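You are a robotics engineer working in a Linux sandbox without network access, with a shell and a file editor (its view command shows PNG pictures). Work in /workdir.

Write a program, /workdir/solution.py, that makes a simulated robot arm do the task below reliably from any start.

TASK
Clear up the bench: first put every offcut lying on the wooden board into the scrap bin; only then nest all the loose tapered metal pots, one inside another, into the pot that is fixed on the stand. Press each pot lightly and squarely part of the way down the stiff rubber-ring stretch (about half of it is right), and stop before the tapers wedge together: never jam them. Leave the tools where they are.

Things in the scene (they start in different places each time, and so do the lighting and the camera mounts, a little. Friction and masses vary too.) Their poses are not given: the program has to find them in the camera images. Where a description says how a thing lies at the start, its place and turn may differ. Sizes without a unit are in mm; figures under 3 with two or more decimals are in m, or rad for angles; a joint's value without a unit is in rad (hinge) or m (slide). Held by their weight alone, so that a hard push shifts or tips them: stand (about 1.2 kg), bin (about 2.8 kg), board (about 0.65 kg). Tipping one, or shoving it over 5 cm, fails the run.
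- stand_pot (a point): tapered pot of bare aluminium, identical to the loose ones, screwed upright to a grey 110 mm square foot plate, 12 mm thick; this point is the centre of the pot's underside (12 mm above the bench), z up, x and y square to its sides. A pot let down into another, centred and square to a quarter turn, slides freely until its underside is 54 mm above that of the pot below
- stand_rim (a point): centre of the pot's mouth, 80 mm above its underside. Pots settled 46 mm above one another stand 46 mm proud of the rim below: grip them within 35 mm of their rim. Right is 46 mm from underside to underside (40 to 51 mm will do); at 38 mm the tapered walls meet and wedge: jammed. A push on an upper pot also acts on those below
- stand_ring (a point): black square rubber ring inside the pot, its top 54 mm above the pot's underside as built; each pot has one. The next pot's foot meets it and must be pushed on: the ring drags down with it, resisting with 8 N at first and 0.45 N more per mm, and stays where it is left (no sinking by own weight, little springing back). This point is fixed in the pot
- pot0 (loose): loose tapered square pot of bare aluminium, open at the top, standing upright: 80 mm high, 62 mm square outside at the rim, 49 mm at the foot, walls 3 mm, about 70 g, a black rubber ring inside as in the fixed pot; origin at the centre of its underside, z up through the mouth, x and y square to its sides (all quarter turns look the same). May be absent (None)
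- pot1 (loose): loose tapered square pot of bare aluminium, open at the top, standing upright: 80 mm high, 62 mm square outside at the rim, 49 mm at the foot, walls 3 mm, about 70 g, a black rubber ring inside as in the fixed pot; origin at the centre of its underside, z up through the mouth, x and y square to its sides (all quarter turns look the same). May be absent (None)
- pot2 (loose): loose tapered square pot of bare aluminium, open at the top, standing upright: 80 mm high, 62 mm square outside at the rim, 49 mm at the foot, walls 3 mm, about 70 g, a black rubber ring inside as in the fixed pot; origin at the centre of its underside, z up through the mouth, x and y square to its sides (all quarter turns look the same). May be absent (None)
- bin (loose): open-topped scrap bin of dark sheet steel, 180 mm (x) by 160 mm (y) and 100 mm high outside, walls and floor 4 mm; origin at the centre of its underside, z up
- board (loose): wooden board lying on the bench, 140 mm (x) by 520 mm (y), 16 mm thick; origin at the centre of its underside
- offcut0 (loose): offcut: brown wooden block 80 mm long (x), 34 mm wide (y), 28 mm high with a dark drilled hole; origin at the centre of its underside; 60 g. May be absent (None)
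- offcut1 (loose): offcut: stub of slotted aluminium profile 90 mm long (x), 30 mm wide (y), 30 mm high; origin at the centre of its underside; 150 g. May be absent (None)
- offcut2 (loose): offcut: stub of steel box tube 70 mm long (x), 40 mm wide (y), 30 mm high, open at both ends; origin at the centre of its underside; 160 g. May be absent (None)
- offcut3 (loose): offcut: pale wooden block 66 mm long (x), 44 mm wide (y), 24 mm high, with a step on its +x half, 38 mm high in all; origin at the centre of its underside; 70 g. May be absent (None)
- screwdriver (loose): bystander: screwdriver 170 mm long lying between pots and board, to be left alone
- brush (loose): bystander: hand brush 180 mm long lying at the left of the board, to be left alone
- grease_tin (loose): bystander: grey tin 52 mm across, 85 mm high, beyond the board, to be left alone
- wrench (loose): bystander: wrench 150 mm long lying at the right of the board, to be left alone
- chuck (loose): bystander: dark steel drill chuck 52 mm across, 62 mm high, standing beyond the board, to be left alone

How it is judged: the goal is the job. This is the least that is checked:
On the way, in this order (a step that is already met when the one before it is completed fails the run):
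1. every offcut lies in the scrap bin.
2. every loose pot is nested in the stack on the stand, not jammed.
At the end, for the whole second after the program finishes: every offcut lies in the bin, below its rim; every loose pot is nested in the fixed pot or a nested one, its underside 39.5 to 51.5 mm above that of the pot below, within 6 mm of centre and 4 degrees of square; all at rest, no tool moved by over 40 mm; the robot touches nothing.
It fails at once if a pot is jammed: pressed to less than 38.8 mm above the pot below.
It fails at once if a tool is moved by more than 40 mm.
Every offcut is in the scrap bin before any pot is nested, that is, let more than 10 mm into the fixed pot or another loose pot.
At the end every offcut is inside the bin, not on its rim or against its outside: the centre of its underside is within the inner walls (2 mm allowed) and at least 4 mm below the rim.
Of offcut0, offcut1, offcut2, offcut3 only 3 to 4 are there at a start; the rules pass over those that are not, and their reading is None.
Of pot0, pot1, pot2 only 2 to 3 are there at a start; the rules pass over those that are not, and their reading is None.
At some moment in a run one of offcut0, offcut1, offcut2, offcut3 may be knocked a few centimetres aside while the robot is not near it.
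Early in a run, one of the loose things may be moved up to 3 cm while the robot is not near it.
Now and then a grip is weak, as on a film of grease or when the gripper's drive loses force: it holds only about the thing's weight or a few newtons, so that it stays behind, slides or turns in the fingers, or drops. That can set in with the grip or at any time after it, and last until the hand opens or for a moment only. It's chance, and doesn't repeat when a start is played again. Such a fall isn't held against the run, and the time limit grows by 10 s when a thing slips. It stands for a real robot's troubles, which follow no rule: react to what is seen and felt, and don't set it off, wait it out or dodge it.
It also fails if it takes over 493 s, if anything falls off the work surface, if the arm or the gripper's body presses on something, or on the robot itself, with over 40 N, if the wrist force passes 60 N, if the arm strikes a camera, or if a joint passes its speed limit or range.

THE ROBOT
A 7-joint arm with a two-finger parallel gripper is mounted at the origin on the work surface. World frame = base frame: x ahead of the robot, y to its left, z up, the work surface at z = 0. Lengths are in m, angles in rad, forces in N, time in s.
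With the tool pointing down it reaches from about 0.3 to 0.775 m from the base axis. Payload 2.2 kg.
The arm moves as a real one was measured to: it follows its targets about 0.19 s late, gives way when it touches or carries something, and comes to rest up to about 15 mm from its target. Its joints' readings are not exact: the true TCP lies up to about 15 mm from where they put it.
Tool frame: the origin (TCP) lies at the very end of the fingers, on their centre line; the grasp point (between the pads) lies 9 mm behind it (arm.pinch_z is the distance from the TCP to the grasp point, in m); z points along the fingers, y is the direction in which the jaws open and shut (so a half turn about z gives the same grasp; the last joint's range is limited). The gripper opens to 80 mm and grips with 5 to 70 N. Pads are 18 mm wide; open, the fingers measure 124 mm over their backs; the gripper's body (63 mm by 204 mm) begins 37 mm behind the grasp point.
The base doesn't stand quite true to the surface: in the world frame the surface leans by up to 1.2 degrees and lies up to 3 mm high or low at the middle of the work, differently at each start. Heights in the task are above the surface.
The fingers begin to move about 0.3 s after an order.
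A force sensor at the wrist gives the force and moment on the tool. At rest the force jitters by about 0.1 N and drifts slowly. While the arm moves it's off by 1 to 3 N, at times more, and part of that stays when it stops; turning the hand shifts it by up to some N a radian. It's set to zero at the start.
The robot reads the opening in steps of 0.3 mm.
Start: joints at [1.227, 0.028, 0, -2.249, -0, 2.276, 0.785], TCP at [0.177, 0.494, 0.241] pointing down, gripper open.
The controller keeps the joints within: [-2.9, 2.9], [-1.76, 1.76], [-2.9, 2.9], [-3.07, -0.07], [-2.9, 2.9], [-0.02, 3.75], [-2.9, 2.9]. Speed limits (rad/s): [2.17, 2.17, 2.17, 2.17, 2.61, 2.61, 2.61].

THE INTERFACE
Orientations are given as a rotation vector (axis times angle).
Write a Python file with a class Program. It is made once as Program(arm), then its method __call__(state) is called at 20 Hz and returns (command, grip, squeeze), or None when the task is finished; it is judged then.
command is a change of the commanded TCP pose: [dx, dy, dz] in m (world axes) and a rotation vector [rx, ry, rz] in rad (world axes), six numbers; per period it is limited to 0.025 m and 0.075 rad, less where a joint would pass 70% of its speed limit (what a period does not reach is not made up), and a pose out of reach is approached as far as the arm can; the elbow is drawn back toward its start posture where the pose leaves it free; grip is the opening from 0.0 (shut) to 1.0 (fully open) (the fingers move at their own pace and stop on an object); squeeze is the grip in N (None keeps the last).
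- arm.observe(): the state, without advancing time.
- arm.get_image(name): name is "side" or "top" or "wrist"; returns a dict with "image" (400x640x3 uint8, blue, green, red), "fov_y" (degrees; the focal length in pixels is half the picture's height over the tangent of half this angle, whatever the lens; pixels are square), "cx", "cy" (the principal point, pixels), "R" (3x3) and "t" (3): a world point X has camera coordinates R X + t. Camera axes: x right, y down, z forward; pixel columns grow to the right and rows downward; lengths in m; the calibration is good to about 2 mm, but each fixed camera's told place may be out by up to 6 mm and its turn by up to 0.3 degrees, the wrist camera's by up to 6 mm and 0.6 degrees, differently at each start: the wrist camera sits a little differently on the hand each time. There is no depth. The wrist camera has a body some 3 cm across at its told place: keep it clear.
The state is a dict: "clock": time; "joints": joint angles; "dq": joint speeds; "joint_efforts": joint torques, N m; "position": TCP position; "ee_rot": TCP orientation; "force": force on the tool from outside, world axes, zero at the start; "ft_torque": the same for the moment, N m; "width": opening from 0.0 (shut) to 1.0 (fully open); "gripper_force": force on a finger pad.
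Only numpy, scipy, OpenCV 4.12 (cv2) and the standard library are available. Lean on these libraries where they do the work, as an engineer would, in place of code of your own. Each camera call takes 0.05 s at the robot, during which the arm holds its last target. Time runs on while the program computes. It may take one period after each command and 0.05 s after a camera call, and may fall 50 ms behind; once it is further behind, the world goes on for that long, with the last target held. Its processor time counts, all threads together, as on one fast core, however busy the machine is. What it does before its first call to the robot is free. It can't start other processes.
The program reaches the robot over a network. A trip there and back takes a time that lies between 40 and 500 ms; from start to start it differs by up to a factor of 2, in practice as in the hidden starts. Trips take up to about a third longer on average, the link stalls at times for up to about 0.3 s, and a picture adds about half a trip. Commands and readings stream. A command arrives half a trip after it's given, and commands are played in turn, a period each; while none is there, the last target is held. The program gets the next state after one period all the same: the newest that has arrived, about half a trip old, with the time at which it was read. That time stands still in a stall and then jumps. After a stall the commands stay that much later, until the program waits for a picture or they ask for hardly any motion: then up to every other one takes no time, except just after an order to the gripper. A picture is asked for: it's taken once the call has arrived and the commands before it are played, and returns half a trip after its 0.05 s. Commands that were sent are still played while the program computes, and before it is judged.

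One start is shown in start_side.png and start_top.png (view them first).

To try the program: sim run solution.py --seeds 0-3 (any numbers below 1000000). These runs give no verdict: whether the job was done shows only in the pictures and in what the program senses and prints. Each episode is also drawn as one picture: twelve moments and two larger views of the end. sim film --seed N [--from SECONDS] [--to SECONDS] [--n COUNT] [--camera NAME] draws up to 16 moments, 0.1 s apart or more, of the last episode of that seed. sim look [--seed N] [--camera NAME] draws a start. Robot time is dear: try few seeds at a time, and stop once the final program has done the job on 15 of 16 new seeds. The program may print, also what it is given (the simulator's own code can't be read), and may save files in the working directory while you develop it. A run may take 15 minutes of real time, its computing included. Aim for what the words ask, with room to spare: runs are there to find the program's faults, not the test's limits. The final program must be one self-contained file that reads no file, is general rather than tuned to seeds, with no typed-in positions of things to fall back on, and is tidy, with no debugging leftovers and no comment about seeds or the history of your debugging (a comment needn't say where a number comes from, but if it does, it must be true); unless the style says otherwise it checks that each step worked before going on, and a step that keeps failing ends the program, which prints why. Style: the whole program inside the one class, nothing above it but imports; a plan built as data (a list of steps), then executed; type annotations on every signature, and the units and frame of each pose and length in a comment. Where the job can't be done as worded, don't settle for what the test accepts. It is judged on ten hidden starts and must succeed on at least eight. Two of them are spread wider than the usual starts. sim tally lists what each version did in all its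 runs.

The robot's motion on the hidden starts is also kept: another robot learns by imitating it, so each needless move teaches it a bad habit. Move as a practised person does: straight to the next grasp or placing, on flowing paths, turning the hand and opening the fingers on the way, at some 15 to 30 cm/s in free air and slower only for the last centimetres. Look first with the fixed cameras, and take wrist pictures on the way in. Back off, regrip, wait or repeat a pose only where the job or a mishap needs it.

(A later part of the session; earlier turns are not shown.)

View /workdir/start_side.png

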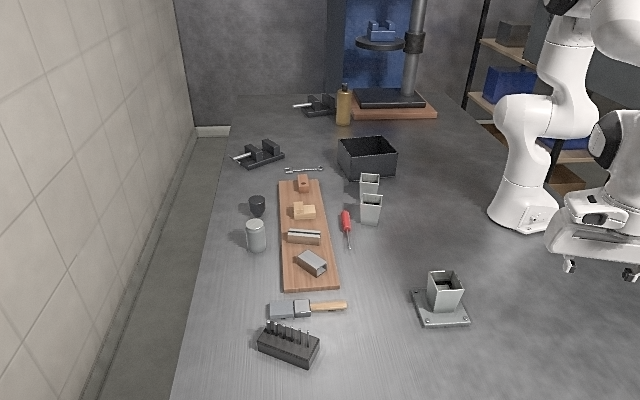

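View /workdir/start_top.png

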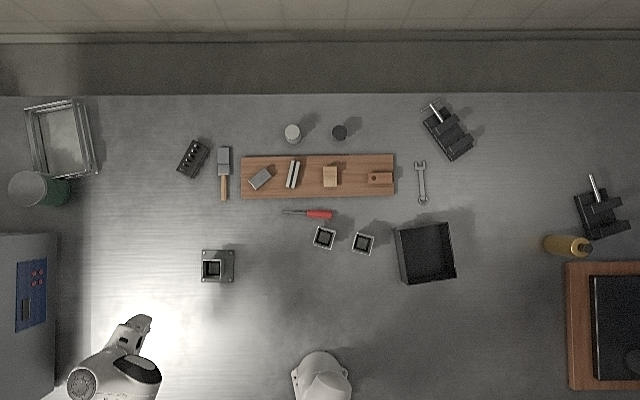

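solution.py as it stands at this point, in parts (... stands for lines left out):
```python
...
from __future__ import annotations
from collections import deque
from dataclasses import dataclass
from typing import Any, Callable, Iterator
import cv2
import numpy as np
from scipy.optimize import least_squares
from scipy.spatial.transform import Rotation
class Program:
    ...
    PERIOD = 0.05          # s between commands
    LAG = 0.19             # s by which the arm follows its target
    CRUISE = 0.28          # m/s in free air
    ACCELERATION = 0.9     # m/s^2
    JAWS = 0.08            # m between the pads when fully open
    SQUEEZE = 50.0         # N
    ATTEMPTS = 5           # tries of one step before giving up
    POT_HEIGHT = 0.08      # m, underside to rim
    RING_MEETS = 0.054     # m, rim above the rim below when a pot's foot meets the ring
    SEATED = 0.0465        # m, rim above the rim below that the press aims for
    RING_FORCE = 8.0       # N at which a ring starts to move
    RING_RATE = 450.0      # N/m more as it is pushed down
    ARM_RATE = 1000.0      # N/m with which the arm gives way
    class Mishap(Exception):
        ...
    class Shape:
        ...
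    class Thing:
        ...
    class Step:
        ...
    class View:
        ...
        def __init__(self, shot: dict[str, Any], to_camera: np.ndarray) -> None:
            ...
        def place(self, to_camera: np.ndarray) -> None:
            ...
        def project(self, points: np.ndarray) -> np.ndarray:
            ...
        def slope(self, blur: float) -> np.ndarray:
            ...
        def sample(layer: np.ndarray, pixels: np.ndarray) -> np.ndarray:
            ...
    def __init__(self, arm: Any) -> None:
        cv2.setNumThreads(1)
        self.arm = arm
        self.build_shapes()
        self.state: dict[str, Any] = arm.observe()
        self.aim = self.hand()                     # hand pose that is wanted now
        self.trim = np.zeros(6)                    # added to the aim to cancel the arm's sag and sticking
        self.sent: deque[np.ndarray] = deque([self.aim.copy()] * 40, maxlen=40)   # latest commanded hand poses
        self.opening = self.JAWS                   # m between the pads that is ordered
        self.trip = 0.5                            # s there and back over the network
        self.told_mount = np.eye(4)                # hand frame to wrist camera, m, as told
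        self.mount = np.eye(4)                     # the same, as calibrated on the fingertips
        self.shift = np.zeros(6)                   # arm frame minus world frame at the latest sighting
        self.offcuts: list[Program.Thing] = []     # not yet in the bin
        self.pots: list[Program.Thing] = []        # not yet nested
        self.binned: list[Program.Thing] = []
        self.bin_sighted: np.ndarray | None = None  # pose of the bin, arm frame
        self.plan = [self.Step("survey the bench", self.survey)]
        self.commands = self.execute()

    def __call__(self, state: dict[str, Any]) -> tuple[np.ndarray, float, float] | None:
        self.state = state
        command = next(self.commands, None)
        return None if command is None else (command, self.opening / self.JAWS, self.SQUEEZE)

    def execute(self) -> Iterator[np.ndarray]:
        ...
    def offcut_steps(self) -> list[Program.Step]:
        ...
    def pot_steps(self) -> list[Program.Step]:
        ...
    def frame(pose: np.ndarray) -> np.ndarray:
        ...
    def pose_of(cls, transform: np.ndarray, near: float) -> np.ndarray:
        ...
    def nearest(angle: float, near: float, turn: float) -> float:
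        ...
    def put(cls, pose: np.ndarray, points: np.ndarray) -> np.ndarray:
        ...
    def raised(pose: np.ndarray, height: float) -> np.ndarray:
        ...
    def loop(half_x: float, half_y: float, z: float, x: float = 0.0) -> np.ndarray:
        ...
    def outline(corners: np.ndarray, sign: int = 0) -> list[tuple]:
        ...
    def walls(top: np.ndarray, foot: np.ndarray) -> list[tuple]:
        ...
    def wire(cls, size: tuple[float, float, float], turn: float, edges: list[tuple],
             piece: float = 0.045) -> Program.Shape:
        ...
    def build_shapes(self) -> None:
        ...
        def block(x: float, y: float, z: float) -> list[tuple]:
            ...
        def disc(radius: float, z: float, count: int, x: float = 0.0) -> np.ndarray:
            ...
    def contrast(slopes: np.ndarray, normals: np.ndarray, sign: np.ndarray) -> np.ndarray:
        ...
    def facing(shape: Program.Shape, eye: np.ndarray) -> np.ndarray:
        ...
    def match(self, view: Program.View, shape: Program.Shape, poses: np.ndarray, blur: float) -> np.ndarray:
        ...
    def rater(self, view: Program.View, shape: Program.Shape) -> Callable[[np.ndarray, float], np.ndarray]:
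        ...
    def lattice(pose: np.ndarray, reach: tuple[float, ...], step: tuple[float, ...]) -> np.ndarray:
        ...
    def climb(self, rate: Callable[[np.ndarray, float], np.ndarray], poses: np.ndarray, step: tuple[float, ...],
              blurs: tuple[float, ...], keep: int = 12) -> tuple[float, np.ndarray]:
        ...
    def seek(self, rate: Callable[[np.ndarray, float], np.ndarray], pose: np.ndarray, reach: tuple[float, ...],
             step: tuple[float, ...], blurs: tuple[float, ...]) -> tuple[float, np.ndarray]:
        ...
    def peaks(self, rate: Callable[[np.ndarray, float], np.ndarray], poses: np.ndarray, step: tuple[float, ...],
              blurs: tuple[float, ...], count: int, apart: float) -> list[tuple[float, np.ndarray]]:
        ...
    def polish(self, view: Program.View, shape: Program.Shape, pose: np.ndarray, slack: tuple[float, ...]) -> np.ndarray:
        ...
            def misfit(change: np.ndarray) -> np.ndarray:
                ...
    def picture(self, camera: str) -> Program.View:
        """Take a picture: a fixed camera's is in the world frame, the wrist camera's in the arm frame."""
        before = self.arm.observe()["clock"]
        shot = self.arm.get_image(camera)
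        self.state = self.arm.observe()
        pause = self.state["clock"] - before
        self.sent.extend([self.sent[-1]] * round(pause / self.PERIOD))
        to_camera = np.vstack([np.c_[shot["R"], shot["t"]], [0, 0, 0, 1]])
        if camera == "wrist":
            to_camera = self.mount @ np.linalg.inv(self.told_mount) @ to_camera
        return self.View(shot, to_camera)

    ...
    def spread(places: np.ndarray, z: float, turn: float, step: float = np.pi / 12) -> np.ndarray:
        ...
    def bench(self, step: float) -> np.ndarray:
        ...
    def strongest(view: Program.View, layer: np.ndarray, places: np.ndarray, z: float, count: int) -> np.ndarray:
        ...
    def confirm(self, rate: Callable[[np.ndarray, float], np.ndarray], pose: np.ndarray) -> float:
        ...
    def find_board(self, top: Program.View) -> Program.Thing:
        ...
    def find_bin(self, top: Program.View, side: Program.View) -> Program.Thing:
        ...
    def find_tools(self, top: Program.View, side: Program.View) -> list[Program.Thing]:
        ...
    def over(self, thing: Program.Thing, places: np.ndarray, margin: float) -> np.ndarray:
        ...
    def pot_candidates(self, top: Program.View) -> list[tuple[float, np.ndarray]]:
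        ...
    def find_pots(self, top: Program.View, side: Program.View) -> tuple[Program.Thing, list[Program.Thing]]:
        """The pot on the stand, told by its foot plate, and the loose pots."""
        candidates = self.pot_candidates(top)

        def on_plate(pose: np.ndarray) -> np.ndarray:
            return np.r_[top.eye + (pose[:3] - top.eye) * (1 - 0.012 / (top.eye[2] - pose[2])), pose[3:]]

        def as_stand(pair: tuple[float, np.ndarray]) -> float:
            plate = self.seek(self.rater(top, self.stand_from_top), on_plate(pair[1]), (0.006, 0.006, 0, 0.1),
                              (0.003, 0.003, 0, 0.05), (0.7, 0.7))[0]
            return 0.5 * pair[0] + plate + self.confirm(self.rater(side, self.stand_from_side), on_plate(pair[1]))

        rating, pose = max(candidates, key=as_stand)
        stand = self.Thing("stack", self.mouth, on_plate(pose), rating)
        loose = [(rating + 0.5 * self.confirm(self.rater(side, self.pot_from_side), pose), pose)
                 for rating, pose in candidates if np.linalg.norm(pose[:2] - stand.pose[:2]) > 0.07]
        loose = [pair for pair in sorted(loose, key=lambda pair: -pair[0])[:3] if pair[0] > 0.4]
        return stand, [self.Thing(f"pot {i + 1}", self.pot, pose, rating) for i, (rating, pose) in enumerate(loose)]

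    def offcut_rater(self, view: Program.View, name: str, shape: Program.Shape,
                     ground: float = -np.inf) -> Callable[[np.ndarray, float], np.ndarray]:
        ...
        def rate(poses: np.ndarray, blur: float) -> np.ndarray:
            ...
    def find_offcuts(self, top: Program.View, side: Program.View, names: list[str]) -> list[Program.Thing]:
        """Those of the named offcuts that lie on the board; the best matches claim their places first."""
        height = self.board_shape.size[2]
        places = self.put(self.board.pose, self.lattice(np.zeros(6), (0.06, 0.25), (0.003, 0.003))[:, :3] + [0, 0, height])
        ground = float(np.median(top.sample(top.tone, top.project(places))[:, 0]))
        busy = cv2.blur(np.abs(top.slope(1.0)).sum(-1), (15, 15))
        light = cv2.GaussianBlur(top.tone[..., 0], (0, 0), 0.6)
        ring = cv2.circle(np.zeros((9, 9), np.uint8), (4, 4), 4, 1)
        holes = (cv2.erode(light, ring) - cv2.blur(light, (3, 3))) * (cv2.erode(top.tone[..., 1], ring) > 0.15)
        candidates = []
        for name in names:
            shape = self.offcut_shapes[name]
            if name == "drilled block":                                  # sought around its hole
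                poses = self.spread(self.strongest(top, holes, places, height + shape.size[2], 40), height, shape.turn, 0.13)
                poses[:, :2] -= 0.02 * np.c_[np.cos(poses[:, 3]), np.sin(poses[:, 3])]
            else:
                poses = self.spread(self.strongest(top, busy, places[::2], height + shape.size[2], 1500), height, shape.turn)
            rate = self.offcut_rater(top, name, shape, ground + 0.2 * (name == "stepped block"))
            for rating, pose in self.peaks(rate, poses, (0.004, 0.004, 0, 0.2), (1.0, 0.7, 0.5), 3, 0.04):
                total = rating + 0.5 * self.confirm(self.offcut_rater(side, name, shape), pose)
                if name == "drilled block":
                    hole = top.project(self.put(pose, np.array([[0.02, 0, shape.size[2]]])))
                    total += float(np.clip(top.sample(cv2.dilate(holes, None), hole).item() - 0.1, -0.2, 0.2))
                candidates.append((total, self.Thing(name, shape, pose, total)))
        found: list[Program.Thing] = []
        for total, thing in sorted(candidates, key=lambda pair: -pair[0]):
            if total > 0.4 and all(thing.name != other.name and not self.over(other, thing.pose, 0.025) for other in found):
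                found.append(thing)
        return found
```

```bash
cd /workdir; python3 - <<'E'
s=open('solution.py').read()
s=s.replace("if pair[0] > 0.4]","if pair[0] > 0.62]").replace("if total > 0.4 and","if total > 0.68 and")
s=s.replace('''        self.sent: deque[np.ndarray] = deque([self.aim.copy()] * 40, maxlen=40)   # latest commanded hand poses
''','''        self.sent = deque([(-np.inf, self.aim.copy())], maxlen=60)      # (time, hand pose) of the latest commands
        self.forces = deque([np.zeros(3)], maxlen=8)                    # latest wrist forces, world axes
        self.load: np.ndarray | None = None        # box around what is carried: half x, half y, underside z; hand frame
''')
s=s.replace("self.trip = 0.5  ","self.trip = 0.7  ")
s=s.replace('''        self.state = state
        command''','''        self.state = state
        self.forces.append(np.array(state["force"]))
        command''')
s=s.replace('''        pause = self.state["clock"] - before
        self.sent.extend([self.sent[-1]] * round(pause / self.PERIOD))
''','''        if before > 0.2:                                                 # a picture takes a trip and a half
            self.trip = min(self.trip, (self.state["clock"] - before - self.PERIOD) / 1.5)
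''')
s=s.replace('''        if camera == "wrist":
            to_camera = self.mount @ np.linalg.inv(self.told_mount) @ to_camera
        return self.View(shot, to_camera)''','''        return self.View(shot, self.remount @ to_camera if camera == "wrist" else to_camera)''')
s=s.replace('''        self.told_mount = np.eye(4)                # hand frame to wrist camera, m, as told
        self.mount = np.eye(4)                     # the same, as calibrated on the fingertips
''','''        self.mount = np.eye(4)                     # hand frame to wrist camera, m
        self.remount = np.eye(4)                   # wrist camera as told to wrist camera as calibrated, m
''')
steps='''    # ------------------------------------------------------------------ steps

    def survey(self) -> Iterator[np.ndarray]:
        """Find everything with the fixed cameras, calibrate the wrist camera, and plan the offcuts."""
        top, side = self.picture("top"), self.picture("side")
        self.board = self.find_board(top)
        self.bin = self.find_bin(top, side)
        self.tools = self.find_tools(top, side)
        self.stack, self.pots = self.find_pots(top, side)
        self.offcuts = self.find_offcuts(top, side, list(self.offcut_shapes))
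        self.first_top = top
        self.calibrate_wrist()
        print(f"Found {len(self.pots)} loose pots and the {', '.join(thing.name for thing in self.offcuts)}.")
        self.plan = self.offcut_steps()
        yield from ()

    def bin_offcut(self, offcut: Program.Thing) -> Iterator[np.ndarray]:
        """Pick an offcut and let it go low inside the bin."""
        opening = min(offcut.shape.size[1] + 0.03, self.JAWS)
        yield from self.fetch(offcut, opening, self.offcut_grasps(offcut), lambda yaw: self.drop_pose(yaw)[3])
        self.watch_bin()
        self.load = np.array([0.048, 0.024, -0.035])
        if self.bin_sighted is None:
            above = self.drop_pose(self.aim[3])
            above[:3] = self.bin.pose[:3] + self.shift[:3] + [0, 0, 0.19]
            yield from self.travel(above)
            self.bin_sighted = self.sight_bin()
        self.load = np.array([0.048, 0.024, -0.012])
        yield from self.travel(self.drop_pose(self.aim[3]), slow=0.02)
        yield from self.release(self.state["width"] * self.JAWS + 0.008)
        self.offcuts.remove(offcut)
        self.binned.append(offcut)

    def check_board(self) -> Iterator[np.ndarray]:
        """Make sure that no offcut is left on the board, then plan the pots."""
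        self.plan = self.pot_steps()
        yield from ()

    def nest_pot(self, pot: Program.Thing) -> Iterator[np.ndarray]:
        """Pick a pot, let it down into the stack and press it half-way down the ring."""
        held = yield from self.fetch(pot, self.JAWS, self.pot_grasps(), lambda yaw: self.seat_yaw(pot, yaw))
        self.load = np.array([0.033, 0.033, held[2] - self.POT_HEIGHT])
        yield from self.hold(0.5)
        held = np.array([held[0], 0, held[2], 0, 0, 0])
        seat = self.stack.pose + self.shift
        seat[3] = self.seat_yaw(pot, self.aim[3])
        look = self.hand_over(seat, held, self.POT_HEIGHT + 0.045)
        look[:2] -= 0.055 * np.array([np.cos(seat[3]), np.sin(seat[3])])
        yield from self.travel(look)
        view = self.picture("wrist")
        seat = self.sight(view, self.stack, seat)
        held = self.sight_held(view, held)
        yield from self.insert(seat, held)
        self.opening = self.JAWS
        yield self.command()
        view = self.picture("wrist")
        after = self.sight_held(view, held)
        top = np.linalg.inv(self.frame(seat)) @ np.linalg.inv(view.to_camera) @ self.frame(np.zeros(6))
        print("after", after, (np.linalg.inv(self.frame(seat)) @ self.frame(self.hand()) @ self.frame(after))[:3, 3])
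        yield from self.release(self.JAWS)
        self.pots.remove(pot)
        self.stack.pose = self.raised(self.stack.pose, self.SEATED)

    def withdraw(self) -> Iterator[np.ndarray]:
        """Lift the hand clear of the stack."""
        yield from self.follow([self.raised(self.aim, 0.08)])
        yield from self.hold(0.3)

    # ------------------------------------------------------------------ grasping

    def offcut_grasps(self, offcut: Program.Thing) -> list[tuple[float, np.ndarray]]:
        """(penalty, hand pose in the offcut's frame): across its middle, or shifted, higher or leaning to keep clear."""
        height = offcut.shape.size[2]
        return [(25 * abs(x) + 60 * extra + 6 * abs(roll) + 3 * abs(pitch),
                 np.array([x, 0, 0.009 + extra + 0.025 * abs(roll), yaw, roll, pitch]))
                for yaw in (0, np.pi) for x in (0, -0.014, 0.014) for extra in (0, min(height - 0.021, 0.007))
                for roll, pitch in ((0, 0), (0.12, 0), (-0.12, 0), (0.24, 0), (-0.24, 0), (0, 0.3), (0, -0.3))]

    @staticmethod
    def pot_grasps() -> list[tuple[float, np.ndarray]]:
        """(penalty, hand pose in the pot's frame): across two opposite walls, just below the rim."""
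        return [(100 * (0.024 - depth), np.array([0, 0, -depth, quarter * np.pi / 2, 0, 0]))
                for quarter in range(4) for depth in (0.024, 0.018)]

    def wrist_turns(self, pose: np.ndarray) -> bool:
        """Whether the last joint, with some range in hand, allows a hand pose's yaw."""
        return abs(np.pi / 4 + np.arctan2(pose[1], pose[0]) - pose[3]) < 2.65

    def choose_grasp(self, thing: Program.Thing, opening: float, grasps: list[tuple[float, np.ndarray]],
                     next_yaw: Callable[[float], float]) -> np.ndarray:
        """The grasp (hand pose, world frame) that keeps clear of the neighbours and needs the least turning."""
        options = []
        for penalty, grasp in grasps:
            pose = self.pose_of(self.frame(thing.pose) @ self.frame(grasp), np.pi / 4 + np.arctan2(thing.pose[1], thing.pose[0]))
            if self.wrist_turns(pose):
                options.append((penalty + 0.4 * (abs(pose[3] - self.aim[3]) + abs(next_yaw(pose[3]) - pose[3])), pose))
        costs, poses = map(np.array, zip(*options))
        room = self.clearance(poses, self.obstacles(thing), opening)
        return poses[np.argmin(costs + 250 * np.maximum(0.012 - room, 0))]

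    def fetch(self, thing: Program.Thing, opening: float, grasps: list[tuple[float, np.ndarray]],
              next_yaw: Callable[[float], float]) -> Iterator[np.ndarray]:
        """Go over a thing, sight it, come down and order the grip. Returns the thing's pose in the hand frame."""
        hover = self.choose_grasp(thing, opening, grasps, next_yaw) + self.shift
        hover[2] = thing.pose[2] + self.shift[2] + thing.shape.size[2] + (0.05 if thing.shape is self.pot else 0.07)
        yield from self.travel(hover, opening=opening)
        pose = self.sight(self.picture("wrist"), thing, thing.pose + self.shift)
        level = np.r_[pose[:4], 0, 0]
        self.shift[:3] = pose[:3] - thing.pose[:3]
        thing.pose = level - self.shift
        grasp = self.choose_grasp(thing, opening, grasps, next_yaw) + self.shift
        top = pose[2] + thing.shape.size[2]
        yield from self.follow([self.raised(grasp, top + 0.035 - grasp[2]), grasp], slow=top + 0.012 - grasp[2])
        self.opening = 0.0
        yield self.command()
        return self.pose_of(np.linalg.inv(self.frame(grasp)) @ self.frame(pose), 0)

    def release(self, opening: float) -> Iterator[np.ndarray]:
        """Open the fingers to `opening`, m, and wait until they have let go."""
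        waiting = self.opening != opening
        self.opening, self.load = opening, None
        yield from self.hold(0.35 if waiting else 0.0)

    # ------------------------------------------------------------------ the bin

    def drop_pose(self, yaw: float) -> np.ndarray:
        """Hand pose for letting go: lengthwise along the bin's y, in two rows by turns, turned least from `yaw`."""
        pose = self.bin.pose + self.shift if self.bin_sighted is None else self.bin_sighted
        place = self.put(pose, np.array([0.024 * (-1) ** len(self.binned), 0, 0.068]))
        options = [np.r_[place, self.nearest(pose[3] + np.pi / 2, yaw, np.pi) + turn, 0, 0] for turn in (0, np.pi, -np.pi)]
        return next(option for option in options if self.wrist_turns(option))

    def watch_bin(self) -> None:
        """While the fingers close: if the top camera no longer shows the bin where it was, it must be sighted anew."""
        rate = self.rater(self.picture("top"), self.bin_shape)
        rating, pose = self.seek(rate, self.bin.pose, (0.04, 0.04, 0, 0.2), (0.005, 0.005, 0, 0.05), (1.0, 0.7))
        print("bin", rating, self.bin.rating, pose - self.bin.pose)
        if rating < 0.6 * self.bin.rating:
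            self.bin_sighted = None
        elif np.linalg.norm(pose[:2] - self.bin.pose[:2]) > 0.005:
            self.bin.pose, self.bin_sighted = pose, None

    def sight_bin(self) -> np.ndarray:
        """The bin's pose, arm frame, from the wrist camera."""
        view = self.picture("wrist")
        rating, pose = self.seek(self.rater(view, self.bin_rim), self.bin.pose + self.shift, (0.03, 0.03, 0.016, 0.06),
                                 (0.003, 0.003, 0.008, 0.06), (2.5, 1.5, 0.7))
        print("binsight", rating, pose - self.bin.pose)
        return pose

    # ------------------------------------------------------------------ the stack

    def seat_yaw(self, pot: Program.Thing, yaw: float) -> float:
        """Yaw, rad, of the hand at the stack, coming from `yaw`: square to it, with the camera leading the way."""
        heading = np.arctan2(*(self.stack.pose[:2] - pot.pose[:2])[::-1])
        square = self.nearest(self.stack.pose[3], yaw, np.pi / 2)
        options = [square + quarters * np.pi / 2 for quarters in range(-3, 4)]
        return min((option for option in options if self.wrist_turns(np.r_[self.stack.pose[:3], option])),
                   key=lambda option: 0.6 * abs(option - yaw) - 1.5 * np.cos(option - heading))

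    def hand_over(self, seat: np.ndarray, held: np.ndarray, proud: float) -> np.ndarray:
        """Hand pose that puts the held pot (hand frame) squarely `proud`, m, above the mouth `seat` (arm frame)."""
        lift = self.frame(self.raised(np.zeros(6), proud))
        return self.pose_of(self.frame(seat) @ lift @ np.linalg.inv(self.frame(held)), seat[3])

    def insert(self, seat: np.ndarray, held: np.ndarray) -> Iterator[np.ndarray]:
        """Let the held pot (hand frame) down into the mouth `seat` (arm frame) and press it onto the ring."""
        def in_seat(z: float) -> np.ndarray:
            return (np.linalg.inv(self.frame(seat)) @ self.frame(self.hand()) @ self.frame(held) @ [0, 0, z, 1])[:3]

        proud = self.POT_HEIGHT + 0.006
        yield from self.follow([self.hand_over(seat, held, proud + 0.028), self.hand_over(seat, held, proud)], slow=0.02)
        for count in range(60):
            foot = in_seat(-self.POT_HEIGHT)
            if np.abs(foot[:2]).max() < 0.0015 and foot[2] < 0.012:
                break
            yield self.command()
        print("gate", count, foot * 1000)
        tare = np.mean(self.forces, 0)
        goal = self.RING_FORCE + self.RING_RATE * (self.RING_MEETS - self.SEATED) - 0.7
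        calm = 0
        for count in range(240):
            force = np.mean(list(self.forces)[-3:], 0) - tare
            now, push = in_seat(0)[2], force[2]
            pending = self.in_flight(0.0, 0.05)[0][2] - self.sent[-1][1][2]
            sliding = now < self.RING_MEETS and push > 0.8 * self.RING_FORCE
            allowed = min(now - self.SEATED + max(goal - push, 0) / self.ARM_RATE * (now > self.SEATED),
                          (12.5 - push) / self.ARM_RATE * (2 if sliding else 1))
            step = float(np.clip(0.4 * (allowed - pending), 0, 0.025 * self.PERIOD))
            proud -= step
            self.aim = self.hand_over(seat, held, proud)
            if count % 3 == 0:
                print("  %.2f cmd %.1f now %.1f F" % (self.state["clock"], proud * 1000, now * 1000), force.round(1), (in_seat(0)[:2] * 1000).round(1), (in_seat(-0.08)[:2] * 1000).round(1), round(self.state["width"] * 80, 1))
            if allowed < 0.0006 and pending < 0.0005:
                break
            yield self.command(np.array([1, 1, 0, 1, 1, 1]))

    # ------------------------------------------------------------------ the wrist camera

    def calibrate_wrist(self) -> None:
        """Find where the wrist camera really sits on the hand from how it sees the open fingertips."""
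        self.remount = np.eye(4)
        view = self.picture("wrist")
        told = view.to_camera @ self.frame(self.hand())
        view.place(told)
        rating, pose = self.seek(self.rater(view, self.fingers), np.zeros(6), (0.007, 0.007, 0.008), (0.001, 0.001, 0.002),
                                 (2.0, 1.3, 0.7))
        pose = self.polish(view, self.fingers, pose, (0.003, 0.003, 0.003, 0.004, 0.002, 1e-4))
        self.mount = told @ self.frame(pose) if rating > 0.4 else told
        self.remount = self.mount @ np.linalg.inv(told)

    def sight(self, view: Program.View, thing: Program.Thing, guess: np.ndarray) -> np.ndarray:
        """Pose, arm frame, of a pot's mouth or an offcut that is expected at `guess`."""
        is_pot = thing.name not in self.offcut_shapes
        rate = self.rater(view, self.mouth) if is_pot else self.offcut_rater(view, thing.name, thing.shape)
        rating, pose = self.seek(rate, guess, (0.021, 0.021, 0.016, 0.08), (0.003, 0.003, 0.008, 0.08), (2.5, 1.5, 1.0, 0.7))
        pose = self.polish(view, thing.shape, pose, (0.01, 0.01, 0.01, 0.1, 0.015, 0.015))
        print("sight", thing.name, round(rating, 2), ((pose - guess) * 1000).round(1))
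        return pose

    def sight_held(self, view: Program.View, guess: np.ndarray) -> np.ndarray:
        """Pose, hand frame, of the pot between the fingers; the view is left in the hand frame."""
        view.place(self.mount)
        rating, pose = self.seek(self.rater(view, self.pot_in_hand), guess, (0.008, 0.002, 0.012, 0, 0, 0.08),
                                 (0.002, 0.002, 0.003, 0.02, 0, 0.04), (2.5, 1.5, 0.7))
        pose = self.polish(view, self.pot_in_hand, pose, (0.01, 0.003, 0.01, 0.02, 0.02, 0.05))
        print("held", round(rating, 2), (pose * 1000).round(1), (guess * 1000).round(1))
        return pose

    # ------------------------------------------------------------------ moving

    def hand(self) -> np.ndarray:
        """The hand's pose, arm frame, as last read."""
        transform = np.eye(4)
        transform[:3, :3] = Rotation.from_rotvec(self.state["ee_rot"]).as_matrix() * [1, -1, -1]
        transform[:3, 3] = self.state["position"]
        return self.pose_of(transform, np.pi / 4 + self.state["joints"][0] - self.state["joints"][6])

    def in_flight(self, early: float, late: float) -> np.ndarray:
        """The commanded poses (n, 6), oldest first, that the last reading may be answering, give or take some s."""
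        due = self.state["clock"] - self.trip - self.LAG - 1.5 * self.PERIOD
        times = np.array([time for time, _ in self.sent])
        first, last = np.maximum(np.searchsorted(times, [due - late, due + early], "right") - 1, 0)
        return np.array([pose for _, pose in self.sent])[first:last + 1]

    def command(self, adapt: float | np.ndarray = 1.0) -> np.ndarray:
        """The command that takes the target to the aim. The trim learns, per coordinate as far as `adapt` says,
        by how much the arm has been missing its target beyond what its lateness explains."""
        targets, hand = self.in_flight(0.12, 0.2), self.hand()
        slack = np.array([0.0003] * 3 + [0.003] * 3)
        wanted = np.clip(0.85 * self.trim, targets.min(0) - hand - slack, targets.max(0) - hand + slack)
        limit = np.array([0.015] * 3 + [0.04] * 3)
        self.trim = np.clip(self.trim + 0.25 * adapt * (wanted - self.trim), -limit, limit)
        (time, last), target = self.sent[-1], self.aim + self.trim
        self.sent.append((max(time + self.PERIOD, self.state["clock"]), target))
        turn = self.frame(target)[:3, :3] @ self.frame(last)[:3, :3].T
        return np.r_[target[:3] - last[:3], Rotation.from_matrix(turn).as_rotvec()]

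    def hold(self, seconds: float) -> Iterator[np.ndarray]:
        """Stay put."""
        for _ in range(round(seconds / self.PERIOD)):
            yield self.command(0.0)

    def obstacles(self, skip: Program.Thing | None = None) -> np.ndarray:
        """Points (n, 3), m, world frame, around the top of everything that stands on the bench."""
        points = []
        for thing in [self.bin, self.stack, *self.tools, *self.pots, *self.offcuts]:
            if thing is not skip:
                x, y, z = thing.shape.size
                corners = self.loop(x / 2, y / 2, z)
                rim = np.linspace(corners, np.roll(corners, -1, 0), int(max(x, y) / 0.012), endpoint=False).reshape(-1, 3)
                if thing in self.tools:
                    rim = thing.shape.edges[:, 0]
                points.append(self.put(thing.pose, rim))
        return np.concatenate(points)

    def clearance(self, poses: np.ndarray, points: np.ndarray, opening: float) -> np.ndarray:
        """Least distance, m, from the hand and its load at each of the poses (n, 6) to the points, in one frame."""
        frames = np.array([self.frame(pose) for pose in poses])
        x, y, z = np.moveaxis((points - frames[:, None, :3, 3]) @ frames[:, :3, :3], -1, 0)
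        parts = [(np.abs(x) - 0.011, np.abs(np.abs(y) - opening / 2 - 0.01) - 0.01, -z),    # fingers
                 (np.abs(x) - 0.0315, np.abs(y) - 0.102, 0.046 - z),                        # gripper body
                 (np.abs(x - 0.06) - 0.035, np.abs(y + 0.014) - 0.025, 0.07 - z),           # wrist camera
                 (np.abs(x) - 0.06, np.abs(y) - 0.06, 0.11 - z)]                            # wrist
        if self.load is not None:
            parts.append((np.abs(x) - self.load[0], np.abs(y) - self.load[1], self.load[2] - z))
        gaps = np.array(parts)
        return (np.linalg.norm(np.maximum(gaps, 0), axis=1) + np.minimum(gaps.max(1), 0)).min((0, 2))

    @staticmethod
    def rounded(corners: list[np.ndarray], radius: float) -> np.ndarray:
        """Poses (n, 6) along a polyline of poses whose corners are rounded over up to `radius`, m."""
        path, u = [corners[0][None]], np.linspace(0, 1, 9)[:, None]
        for i in range(1, len(corners) - 1):
            ends = []
            for j in (i - 1, i + 1):
                share = 0.85 if j in (0, len(corners) - 1) else 0.5
                leg = corners[j] - corners[i]
                ends.append(corners[i] + leg * min(share, radius / (np.linalg.norm(leg[:3]) + 1e-9)))
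            path.append((1 - u) ** 2 * ends[0] + 2 * u * (1 - u) * corners[i] + u ** 2 * ends[1])
        return np.concatenate(path + [corners[-1][None]])

    @staticmethod
    def resample(path: np.ndarray, spacing: float) -> tuple[np.ndarray, float]:
        """Evenly spaced poses along a path, and their spacing, m; a radian of turn counts as 0.19 m."""
        along = np.r_[0, np.cumsum(np.linalg.norm(np.diff(path, axis=0) * ([1] * 3 + [0.19] * 3), axis=1) + 1e-9)]
        even = np.linspace(0, along[-1], int(along[-1] / spacing) + 3)
        return np.column_stack([np.interp(even, along, column) for column in path.T]), even[1]

    def travel(self, goal: np.ndarray, slow: float = 0.0, opening: float | None = None) -> Iterator[np.ndarray]:
        """Move the hand to a pose on the lowest, roundest arch that keeps clear; set the `opening`, m, on the way."""
        carried = next((thing for thing in self.offcuts + self.pots if self.load is not None and thing is self.carried), None)
        points = self.obstacles(carried) + self.shift[:3]
        start, width = self.aim, max(self.state["width"] * self.JAWS, self.opening)
        floor = 0.06 - (0.0 if self.load is None else self.load[2])
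        best = np.inf, [], 0.0
        for level in max(floor, min(start[2], goal[2])) + 0.015 * np.arange(16):
            corners = [self.raised(start, max(level - start[2], 0)), self.raised(goal, max(level - goal[2], 0.02))]
            for radius in (0.2, 0.08, 0.03):
                path, spacing = self.resample(self.rounded([start, *corners, goal], radius), 0.015)
                room = self.clearance(path, points, width)
                needed = np.minimum(0.022, np.minimum(*(room[end] - 0.003 + 0.6 * np.linalg.norm(path[:, :2] - path[end, :2], axis=1)
                                                        for end in (0, -1))))
                cost = spacing * len(path) + 0.003 / radius + 30 * np.maximum(needed - room, 0).max()
                if cost < best[0]:
                    best = cost, corners, radius
                if (room >= needed).all():
                    break
            if radius == 0.2 and (room >= needed).all():
                break
        for move in self.follow([*best[1], goal], slow, best[2]):
            if opening is not None and (self.aim[2] > start[2] + 0.04 or np.linalg.norm(self.aim[:2] - start[:2]) > 0.05):
                self.opening = opening
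            yield move
        self.opening = self.opening if opening is None else opening

    def follow(self, corners: list[np.ndarray], slow: float = 0.0, radius: float = 0.04) -> Iterator[np.ndarray]:
        """Move the hand smoothly by way of some poses, creeping over the last `slow`, m."""
        path, spacing = self.resample(self.rounded([self.aim, *corners], radius), 0.002)
        along = spacing * np.arange(len(path))
        bend = np.linalg.norm(np.gradient(np.gradient(path[:, :3], axis=0), axis=0), axis=1) / spacing ** 2
        stretch = np.sqrt(np.clip((0.8 - np.linalg.norm(path[:, :2], axis=1)) / 0.14, 0.15, 1))   # the elbow races near full reach
        limit = np.minimum(self.CRUISE * stretch, np.sqrt(1.5 * self.ACCELERATION / (bend + 1e-6)))
        limit[along > along[-1] - slow] = np.minimum(limit[along > along[-1] - slow], 0.06)
        limit[[0, -1]] = 0
        speed = np.sqrt((limit ** 2 + 2 * self.ACCELERATION * np.abs(along[:, None] - along)).min(1))
        times = np.r_[0, np.cumsum(2 * spacing / (speed[1:] + speed[:-1]))]
        for time in np.linspace(0, times[-1], int(times[-1] / self.PERIOD) + 2)[1:]:
            self.aim = np.array([np.interp(time, times, column) for column in path.T])
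            yield self.command()

'''
s=s.replace("#STEPS#\n",steps).replace('''        self.opening = 0.0
        yield self.command()
        return''','''        self.opening, self.carried = 0.0, thing
        yield self.command()
        return''')
open('solution.py','w').write(s)
E
cat > mkdev.py <<'E'
# builds dev.py: the solution plus logging of states and pictures
import sys
s=open('solution.py').read()
s+='''

import pickle, time as _t, traceback
_Base = Program
class _Arm:
    def __init__(s, arm, pics): s.a, s.pics, s.pinch_z = arm, pics, arm.pinch_z
    def observe(s): return s.a.observe()
    def get_image(s, n):
        c = s.a.get_image(n); s.pics.append(dict(c, name=n, st=s.a.observe())); return c
class Program(_Base):
    def __init__(s, arm):
        np.set_printoptions(suppress=True, precision=3, linewidth=200)
        s._pics, s._log, s._fits = [], [], []
        super().__init__(_Arm(arm, s._pics))
        s._inner = s.commands; s.commands = s._all()
    def polish(s, view, shape, pose, slack):
        out = super().polish(view, shape, pose, slack)
        s._fits.append((len(s._pics) - 1, view.project(s.put(out, shape.edges))[s.facing(shape, (np.linalg.inv(s.frame(out))[:3] @ np.r_[view.eye, 1])[None])[0] > 0]))
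        return out
    def _all(s):
        try:
            yield from s._inner
            print('END %.1f' % s.state['clock'])
            s.picture('top'); s.picture('side')
            #EXTRA
        except Exception:
            print(traceback.format_exc())
        f = 'data/run_%d.pkl' % _t.time_ns(); pickle.dump((s._log, s._pics, s._fits), open(f, 'wb')); print('LOG', f)
    def __call__(s, st):
        r = super().__call__(st)
        s._log.append(dict(st, aim=s.aim.copy(), trim=s.trim.copy(), hand=s.hand(), g=s.opening))
        return r
'''
if len(sys.argv)>1: s+=open(sys.argv[1]).read()
open('dev.py','w').write(s)
E
cat > run.sh <<'E'
#!/bin/bash
python3 mkdev.py $2; sim run dev.py --seeds $1 > out.txt 2>&1
awk '/^seed [0-9]+:/{gsub(":","",$2); s=$2} /LOG/{print "mv "$2" data/r"s".pkl"}' out.txt | sh
cat out.txt
E
chmod +x run.sh; time ./run.sh 1
```

```text
seed 1: ran (98.42 s, 1.21 s of it while the program computed)
  peaks (forces smoothed over 0.04 s; joint_speed as a share of its limit): {'wrist_N': 27.94, 'joint_speed': 0.37}
  printed:
    Found 3 loose pots and the profile, tube, stepped block, drilled block.
      2.3 s  done: survey the bench
    sight stepped block 0.63 [  8.7 -15.5   4.6  18.   -1.7  -3.4]
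    bin 0.5244452953338623 0.685325026512146 [0. 0. 0. 0. 0. 0.]
    binsight 0.4034542143344879 [ 0.015 -0.012  0.007  0.03   0.     0.   ]
     11.8 s  done: bin the stepped block
    sight tube 0.72 [-0.4 -0.2  2.  41.4 -3.   0.3]
    bin 0.6849465370178223 0.685325026512146 [0. 0. 0. 0. 0. 0.]
     19.7 s  done: bin the tube
    sight profile 0.69 [ -1.3  -3.   -3.5  15.4 -33.2   3.3]
    bin 0.701596736907959 0.685325026512146 [0. 0. 0. 0. 0. 0.]
     28.0 s  done: bin the profile
    sight drilled block 0.47 [ -2.6  -0.5   3.7  -2.2  -3.6 -39.6]
    bin 0.7191869020462036 0.685325026512146 [0. 0. 0. 0. 0. 0.]
     37.3 s  done: bin the drilled block
     37.3 s  done: check that the board is clear
    sight pot 1 0.68 [ 0.4  5.2 -0.4 -7.1 -4.1 17.7]
    sight stack 0.75 [-3.8 -2.7  2.3 23.3 -8.1  3.8]
    held 0.61 [  3.1   0.1  22.7   9.2 -11.5   6.6] [ 0.  0. 24.  0.  0.  0.]
    gate 29 [-1.319 -0.2    6.428]
      46.96 cmd 84.8 now 86.4 F [ 0.1  0.2 -0. ] [-0.8  0.1] [-1.3 -0.2] 60.1
      47.11 cmd 81.0 now 86.4 F [0.  0.  0.2] [-0.5 -0.1] [-1.  -0.3] 60.1
      47.25 cmd 77.2 now 86.2 F [-0.   0.1  0.1] [-0.6  0. ] [-1.2 -0. ] 60.1
      47.40 cmd 74.5 now 86.1 F [-0.1 -0.1  0. ] [-0.8  0.4] [-1.4  0.4] 60.1
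      47.56 cmd 73.9 now 86.0 F [ 0.1 -0.1  0.1] [-0.9  0.6] [-1.5  0.8] 60.1
      47.71 cmd 73.7 now 85.1 F [ 0.  -0.2  0.2] [-0.8  0.8] [-1.4  1.1] 60.1
      47.85 cmd 71.6 now 82.2 F [0.  0.1 0.5] [-0.2  1.1] [-0.8  1.4] 60.1
      48.01 cmd 68.1 now 78.0 F [0.2 0.1 0.2] [0.3 1.1] [-0.3  1.4] 60.1
      48.16 cmd 64.4 now 75.4 F [ 0.2 -0.2  0. ] [0.3 0.9] [-0.3  1.2] 60.1
      48.31 cmd 62.3 now 74.8 F [0.2 0.1 0.2] [0.3 0.8] [-0.3  1.2] 60.1
      48.46 cmd 61.7 now 74.5 F [0.3 0.1 0.4] [0.4 1. ] [-0.3  1.4] 60.1
      48.61 cmd 61.0 now 72.7 F [ 0.1 -0.1  0.3] [0.5 1.2] [-0.2  1.7] 60.1
      48.75 cmd 58.5 now 69.4 F [0.1 0.  0.2] [0.8 1.4] [0.1 1.9] 60.1
      48.91 cmd 55.0 now 65.5 F [ 0.2 -0.1  0.1] [1.  1.4] [0.3 1.9] 60.1
      49.06 cmd 51.8 now 63.5 F [ 0.2 -0.2  0.2] [1.  1.3] [0.3 1.8] 60.1
      49.21 cmd 50.2 now 63.1 F [ 0.1 -0.3  0.2] [1.2 1.1] [0.5 1.6] 60.1
      49.35 cmd 49.5 now 62.4 F [ 0.2 -0.1  0.2] [1.4 1.2] [0.9 1.6] 60.1
      49.50 cmd 48.1 now 60.0 F [ 0.1 -0.1  0.2] [1.4 1.2] [0.9 1.5] 60.1
      49.65 cmd 45.4 now 56.3 F [-0.3  0.1  0.1] [1. 1.] [0.5 1.3] 60.1
      49.80 cmd 44.9 now 54.8 F [-1.3  1.4  5.3] [0.9 1. ] [0.4 1.2] 60.1
      49.96 cmd 44.5 now 54.7 F [-1.8  1.8  6.1] [0.9 1. ] [0.4 1.2] 60.1
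      50.11 cmd 43.9 now 54.7 F [-1.8  2.   6.5] [0.9 1. ] [0.4 1.2] 60.1
      50.26 cmd 43.7 now 54.7 F [-2.   2.1  7.5] [0.8 1. ] [0.3 1.1] 60.1
      50.41 cmd 43.1 now 54.6 F [-2.3  2.5  8.6] [0.8 1. ] [0.3 1.1] 60.1
      50.56 cmd 41.7 now 54.6 F [-2.4  2.7  8.9] [0.8 1. ] [0.4 1.1] 60.1
      50.71 cmd 41.6 now 54.6 F [-2.5  2.8  9.6] [0.8 1.1] [0.4 1.1] 60.1
      50.86 cmd 41.5 now 54.5 F [-2.5  3.   9.8] [0.8 1.1] [0.4 1.1] 60.1
      51.01 cmd 41.3 now 54.4 F [-2.3  3.   9.9] [0.8 1.2] [0.4 1.2] 60.1
      51.16 cmd 41.0 now 54.2 F [-2.3  3.1  9.9] [0.7 1.2] [0.4 1.2] 60.1
      51.31 cmd 39.9 now 54.0 F [-2.2  3.   9.8] [0.6 1.2] [0.4 1.2] 60.1
      51.46 cmd 37.3 now 54.0 F [-2.   3.   9.9] [0.6 1.2] [0.5 1.2] 60.1
      51.60 cmd 36.7 now 53.9 F [-2.1  2.9 10. ] [0.6 1.2] [0.4 1.2] 60.1
      51.76 cmd 36.5 now 53.9 F [-2.1  3.  10.1] [0.6 1.2] [0.4 1.2] 60.1
      51.91 cmd 36.4 now 53.7 F [-1.9  3.  10.1] [0.5 1.1] [0.4 1.2] 60.1
      52.06 cmd 36.2 now 53.3 F [-1.8  2.8 10.3] [0.4 1.1] [0.4 1.2] 60.1
      52.21 cmd 34.7 now 53.1 F [-1.5  2.8 10.5] [0.3 1. ] [0.5 1.2] 60.1
      52.36 cmd 33.7 now 53.0 F [-1.5  2.7 10.8] [0.3 1. ] [0.5 1.2] 60.1
      52.51 cmd 33.1 now 53.0 F [-1.6  2.7 10.7] [0.3 1. ] [0.5 1.2] 60.1
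      52.66 cmd 33.0 now 53.0 F [-1.4  2.7 10.8] [0.3 1. ] [0.4 1.2] 60.1
      52.80 cmd 32.8 now 52.9 F [-1.4  2.7 10.6] [0.3 0.9] [0.4 1.2] 60.1
      52.96 cmd 32.2 now 52.7 F [-1.1  2.5 10.7] [0.2 0.9] [0.4 1.2] 60.1
      53.11 cmd 31.4 now 52.6 F [-1.1  2.5 11.1] [0.2 0.8] [0.4 1.2] 60.1
      53.26 cmd 30.6 now 52.6 F [-1.1  2.6 11. ] [0.2 0.8] [0.4 1.2] 60.1
      53.41 cmd 30.0 now 52.5 F [-0.9  2.4 10.8] [0.1 0.8] [0.4 1.2] 60.1
      53.55 cmd 29.6 now 52.5 F [-0.9  2.4 10.8] [0.1 0.8] [0.4 1.2] 60.1
      53.71 cmd 29.6 now 52.2 F [-1.   2.6 11.4] [0.1 0.7] [0.3 1.2] 60.1
      53.86 cmd 29.6 now 52.0 F [-1.1  2.5 11.6] [0.1 0.7] [0.3 1.1] 60.1
      54.01 cmd 29.6 now 51.9 F [-1.1  2.5 12.1] [0.1 0.7] [0.2 1.1] 60.1
      54.16 cmd 29.6 now 51.8 F [-1.1  2.5 12.2] [0.1 0.7] [0.2 1.1] 60.1
    held 0.47 [  3.1   0.1  22.6  12.4 -13.1   4.9] [  3.1   0.1  22.7   9.2 -11.5   6.6]
    after [ 0.003  0.     0.023  0.012 -0.013  0.005] [-0.     0.001  0.049]
     55.0 s  done: nest pot 1
    sight pot 2 0.62 [  3.3   0.9  -0.2  76.8 -22.8   2.2]
    sight stack 0.7 [-7.4 -4.9  4.5 19.9 -5.1  5.4]
    held 0.63 [ -3.5  -0.1  30.   -2.2  -1.9 -30. ] [ 0.  0. 24.  0.  0.  0.]
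    gate 51 [-1.491  0.672  6.884]
      65.80 cmd 84.8 now 86.9 F [ 0. -0. -0.] [-1.   0.5] [-1.5  0.7] 58.8
      65.95 cmd 81.0 now 86.9 F [-0.2 -0.3  0. ] [-0.9  0.2] [-1.4  0.4] 58.8
      66.10 cmd 77.2 now 86.8 F [-0.2 -0.4  0. ] [-0.9  0.1] [-1.4  0.4] 58.8
      66.25 cmd 74.4 now 86.8 F [-0.  -0.2 -0.1] [-0.8  0.1] [-1.4  0.4] 58.8
      66.39 cmd 73.8 now 86.7 F [ 0.  -0.3  0.1] [-0.9  0.1] [-1.4  0.4] 58.8
      66.55 cmd 73.8 now 84.9 F [-0.1 -0.4  0.3] [-0.4  0.4] [-1.   0.8] 58.8
      66.70 cmd 71.4 now 81.3 F [-0.  -0.2  0. ] [0.2 0.9] [-0.3  1.3] 58.8
      66.85 cmd 67.8 now 77.3 F [-0.2 -0.2 -0.1] [0.8 1. ] [0.2 1.4] 58.8
      67.00 cmd 64.1 now 75.0 F [-0.  -0.6 -0.2] [1.  0.9] [0.3 1.2] 58.8
      67.15 cmd 62.1 now 74.6 F [-0.2 -0.5  0.1] [1.  0.9] [0.4 1.2] 58.8
      67.30 cmd 61.6 now 74.4 F [-0.2 -0.4  0.2] [1.1 0.9] [0.5 1.3] 58.8
      67.45 cmd 60.8 now 72.5 F [-0.1 -0.5 -0. ] [1.6 1.1] [1.  1.5] 58.8
      67.60 cmd 58.1 now 69.0 F [-0.2 -0.4  0.1] [2.  1.2] [1.4 1.6] 58.8
      67.75 cmd 54.6 now 65.3 F [-0.3 -0.5  0. ] [2.1 1. ] [1.5 1.4] 58.8
      67.90 cmd 51.4 now 63.5 F [-0.1 -0.2  0. ] [2. 1.] [1.3 1.3] 58.8
      68.04 cmd 49.9 now 63.2 F [-0.2 -0.3  0.1] [2.  0.9] [1.3 1.3] 58.8
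      68.20 cmd 49.4 now 62.2 F [ 0.1 -0.3  0.4] [1.7 0.9] [1.1 1.2] 58.8
      68.35 cmd 47.8 now 59.5 F [ 0.  -0.4  0.2] [1.3 0.7] [0.8 1. ] 58.8
      68.50 cmd 45.0 now 55.7 F [ 0.  -0.4  0.1] [0.9 0.6] [0.4 0.8] 58.8
      68.65 cmd 44.5 now 55.1 F [-1.   0.3  4.7] [1.3 0.4] [0.9 0.5] 58.8
      68.80 cmd 42.7 now 55.1 F [-1.1  0.3  4. ] [1.2 0.4] [0.9 0.5] 58.8
      68.94 cmd 41.5 now 55.1 F [-1.1  0.1  4.1] [1.3 0.4] [0.9 0.5] 58.8
      69.10 cmd 41.5 now 55.0 F [-1.6  0.6  5.9] [1.3 0.5] [1.1 0.5] 58.8
      69.25 cmd 41.0 now 55.0 F [-1.8  0.9  7. ] [1.3 0.5] [1.1 0.5] 58.8
      69.40 cmd 40.0 now 54.9 F [-1.9  0.8  7.8] [1.3 0.4] [1.1 0.5] 58.8
      69.55 cmd 39.9 now 54.9 F [-2.2  1.2  8.9] [1.4 0.4] [1.2 0.5] 58.8
      69.70 cmd 38.9 now 54.8 F [-2.2  1.2  9. ] [1.3 0.4] [1.2 0.5] 58.8
      69.84 cmd 38.2 now 54.7 F [-2.   1.3  9.1] [1.3 0.4] [1.1 0.5] 58.8
      70.00 cmd 38.2 now 54.4 F [-2.   1.3  9.4] [1.2 0.4] [1.1 0.5] 58.8
      70.15 cmd 37.5 now 54.4 F [-2.   1.3  9.4] [1.2 0.4] [1.1 0.5] 58.8
      70.30 cmd 37.2 now 54.2 F [-2.   1.3  9.6] [1.1 0.3] [1.1 0.5] 58.8
      70.45 cmd 35.7 now 54.0 F [-2.   1.1  9.6] [1.1 0.3] [1.  0.5] 58.8
      70.60 cmd 33.5 now 53.9 F [-1.9  1.2  9.7] [1.  0.3] [1.  0.5] 58.8
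      70.75 cmd 32.8 now 53.8 F [-1.8  1.1  9.7] [1.  0.3] [1.  0.5] 58.8
      70.90 cmd 32.6 now 53.7 F [-1.7  1.2  9.9] [1.  0.2] [1.  0.5] 58.8
      71.05 cmd 32.3 now 53.5 F [-1.7  1.1 10. ] [0.9 0.2] [1.  0.5] 58.8
      71.20 cmd 32.1 now 52.8 F [-1.5  0.8 10. ] [0.7 0.1] [0.9 0.4] 58.8
      71.35 cmd 30.0 now 52.3 F [-1.4  0.7 10. ] [0.5 0.1] [0.8 0.4] 58.8
      71.50 cmd 28.7 now 52.3 F [-1.3  0.8 10.1] [0.5 0.1] [0.8 0.4] 58.8
      71.65 cmd 28.1 now 52.2 F [-1.3  0.8 10.1] [0.5 0. ] [0.8 0.4] 58.8
      71.80 cmd 27.7 now 52.2 F [-1.1  0.8 10.1] [0.5 0. ] [0.8 0.4] 58.8
      71.95 cmd 27.7 now 51.6 F [-1.1  0.9 10.6] [0.4 0. ] [0.7 0.4] 58.8
      72.09 cmd 27.7 now 50.7 F [-1.4  1.2 11. ] [0.3 0. ] [0.5 0.4] 58.8
      72.24 cmd 27.6 now 50.5 F [-1.5  1.2 11.7] [0.3 0. ] [0.5 0.4] 58.8
      72.40 cmd 27.2 now 50.4 F [-1.7  1.4 11.9] [0.3 0. ] [0.4 0.4] 58.8
      72.55 cmd 27.0 now 50.4 F [-1.6  1.4 12. ] [0.3 0. ] [0.4 0.4] 58.8
      72.70 cmd 26.9 now 50.4 F [-1.5  1.3 12.1] [ 0.3 -0. ] [0.4 0.4] 58.8
      72.85 cmd 26.8 now 50.4 F [-1.5  1.3 12. ] [ 0.3 -0. ] [0.4 0.4] 58.8
      73.00 cmd 26.8 now 50.3 F [-1.5  1.2 12.2] [ 0.2 -0. ] [0.4 0.4] 58.8
      73.14 cmd 26.6 now 50.0 F [-1.4  1.2 11.9] [ 0.2 -0. ] [0.3 0.3] 58.8
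      73.29 cmd 26.3 now 49.7 F [-1.5  1.1 12.3] [ 0.2 -0. ] [0.2 0.3] 58.8
      73.44 cmd 26.3 now 49.7 F [-1.4  1.2 12.2] [ 0.2 -0.1] [0.2 0.3] 58.8
      73.60 cmd 26.1 now 49.7 F [-1.5  1.2 12.1] [ 0.2 -0.1] [0.2 0.3] 58.8
      73.75 cmd 26.1 now 49.7 F [-1.5  1.2 12.3] [ 0.2 -0.1] [0.2 0.3] 58.8
      73.90 cmd 26.1 now 49.7 F [-1.4  1.2 12.4] [ 0.2 -0.1] [0.2 0.3] 58.8
    held 0.45 [ -3.6  -0.1  30.   -0.8  -5.  -31.9] [ -3.5  -0.1  30.   -2.2  -1.9 -30. ]
    after [-0.004 -0.     0.03  -0.001 -0.005 -0.032] [-0.    -0.     0.047]
     74.7 s  done: nest pot 2
    sight pot 3 0.66 [ 0.5  2.8  0.3 20.1 -3.3 12.2]
    sight stack 0.2 [-15.2  -9.7  -5.6   0.5  -1.3  -0.4]
    held 0.64 [ 4.9 -0.1 22.  -0.8 -2.9 10. ] [ 0.  0. 24.  0.  0.  0.]
    gate 59 [ 7.114  1.035 17.041]
      88.12 cmd 84.8 now 97.0 F [ 0.2  0.1 -0.1] [5.9 1. ] [7.1 1.2] 59.8
      88.28 cmd 81.0 now 97.0 F [ 0.2 -0.  -0.1] [5.9 1. ] [7.  1.3] 59.8
      88.42 cmd 77.2 now 97.0 F [ 0.3 -0.  -0.2] [6.  0.9] [7.1 1.1] 59.8
      88.58 cmd 73.9 now 97.0 F [ 0.4  0.1 -0.9] [6.1 0.4] [7.2 0.7] 59.8
      88.72 cmd 72.8 now 96.9 F [ 0.2  0.2 -0.9] [6.1 0.2] [7.2 0.5] 59.8
      88.88 cmd 72.8 now 96.7 F [ 0.1 -0.4  0.9] [6.  0.1] [7.  0.3] 59.8
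      89.03 cmd 72.6 now 96.5 F [-0.1 -0.7  2.5] [ 5.9 -0.2] [6.9 0. ] 59.8
      89.17 cmd 71.0 now 96.3 F [-0. -1.  4.] [ 5.8 -0.5] [ 6.8 -0.3] 59.8
      89.32 cmd 68.4 now 96.3 F [-0.3 -1.3  4.8] [ 5.8 -0.6] [ 6.8 -0.3] 59.8
      89.47 cmd 66.3 now 96.3 F [-0.2 -1.1  5. ] [ 5.8 -0.5] [ 6.8 -0.3] 59.8
      89.62 cmd 65.5 now 96.2 F [-0.2 -1.3  5.1] [ 5.8 -0.7] [ 6.8 -0.4] 59.8
      89.78 cmd 65.5 now 96.1 F [-0.3 -1.6  6. ] [ 5.8 -0.9] [ 6.7 -0.6] 59.8
      89.92 cmd 65.5 now 95.9 F [-0.5 -1.7  7.2] [ 5.8 -1. ] [ 6.7 -0.7] 59.8
      90.08 cmd 65.3 now 95.7 F [-0.4 -1.9  8.2] [ 6.  -1.1] [ 7.2 -0.8] 59.8
      90.22 cmd 63.8 now 95.7 F [-0.7 -2.2  8.6] [ 6.1 -1.4] [ 7.3 -1. ] 59.8
      90.37 cmd 62.2 now 95.6 F [-0.6 -2.2  8.4] [ 6.2 -1.6] [ 7.3 -1.2] 59.8
      90.53 cmd 61.6 now 95.6 F [-0.7 -2.   8.3] [ 6.2 -1.6] [ 7.3 -1.2] 59.8
      90.67 cmd 61.5 now 95.6 F [-0.7 -2.   8.5] [ 6.2 -1.7] [ 7.3 -1.3] 59.8
      90.82 cmd 61.5 now 95.5 F [-0.8 -2.1  8.9] [ 6.2 -2.1] [ 7.3 -1.7] 59.8
      90.97 cmd 61.4 now 95.3 F [-0.8 -2.5  9.4] [ 6.3 -2.8] [ 7.3 -2.5] 59.8
      91.12 cmd 60.4 now 95.1 F [-0.9 -2.4  9.7] [ 6.3 -3.4] [ 7.4 -3. ] 59.8
      91.28 cmd 59.6 now 95.1 F [-1.1 -2.7 10. ] [ 6.4 -3.7] [ 7.4 -3.3] 59.8
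      91.42 cmd 59.2 now 95.1 F [-0.9 -2.6 10.1] [ 6.3 -3.6] [ 7.4 -3.3] 59.8
      91.58 cmd 59.2 now 95.1 F [-0.9 -2.7 10.3] [ 6.3 -3.5] [ 7.3 -3.1] 59.8
      91.72 cmd 59.2 now 95.0 F [-0.8 -2.7 10.5] [ 6.3 -3.3] [ 7.3 -3. ] 59.8
      91.88 cmd 59.2 now 95.0 F [-1.  -2.8 10.9] [ 6.2 -3.3] [ 7.3 -2.9] 59.8
      92.03 cmd 58.7 now 95.0 F [-0.8 -2.9 11.1] [ 6.2 -3.2] [ 7.2 -2.8] 59.8
      92.17 cmd 58.1 now 95.1 F [-0.8 -2.8 11. ] [ 6.2 -3.2] [ 7.2 -2.8] 59.8
      92.33 cmd 57.9 now 95.0 F [-0.9 -3.  11.2] [ 6.2 -3.1] [ 7.2 -2.7] 59.8
      92.47 cmd 57.9 now 95.0 F [-0.9 -2.9 11.5] [ 6.2 -3. ] [ 7.2 -2.7] 59.8
      92.62 cmd 57.9 now 95.0 F [-0.8 -3.  11.4] [ 6.1 -3. ] [ 7.2 -2.6] 59.8
      92.78 cmd 57.9 now 95.0 F [-0.9 -3.  11.6] [ 6.1 -3. ] [ 7.1 -2.6] 59.8
      92.92 cmd 57.7 now 95.0 F [-0.8 -3.1 11.7] [ 6.1 -2.9] [ 7.1 -2.5] 59.8
      93.07 cmd 57.4 now 95.0 F [-1.  -3.  11.8] [ 6.1 -2.9] [ 7.1 -2.5] 59.8
      93.22 cmd 57.3 now 95.0 F [-0.7 -3.1 11.9] [ 6.1 -2.9] [ 7.1 -2.5] 59.8
      93.37 cmd 57.3 now 95.0 F [-0.9 -3.  11.8] [ 6.1 -2.9] [ 7.1 -2.5] 59.8
      93.53 cmd 57.2 now 95.0 F [-0.7 -3.  11.9] [ 6.1 -2.9] [ 7.1 -2.5] 59.8
      93.67 cmd 57.2 now 95.0 F [-0.8 -3.  11.9] [ 6.1 -2.9] [ 7.1 -2.5] 59.8
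    held 0.49 [  5.6   0.   20.2   6.3  -1.4 139.9] [ 4.9 -0.1 22.  -0.8 -2.9 10. ]
    after [ 0.006  0.     0.02   0.006 -0.001  0.14 ] [ 0.007 -0.003  0.093]
     94.5 s  done: nest pot 3
     95.4 s  done: withdraw
    END 95.4
    LOG data/run_1799220965135653965.pkl
seed 1 drawn, picture: /workdir/pics/film_42_1.png
1 run

real	3m24.541s
user	0m0.105s
sys	0m0.032s
```

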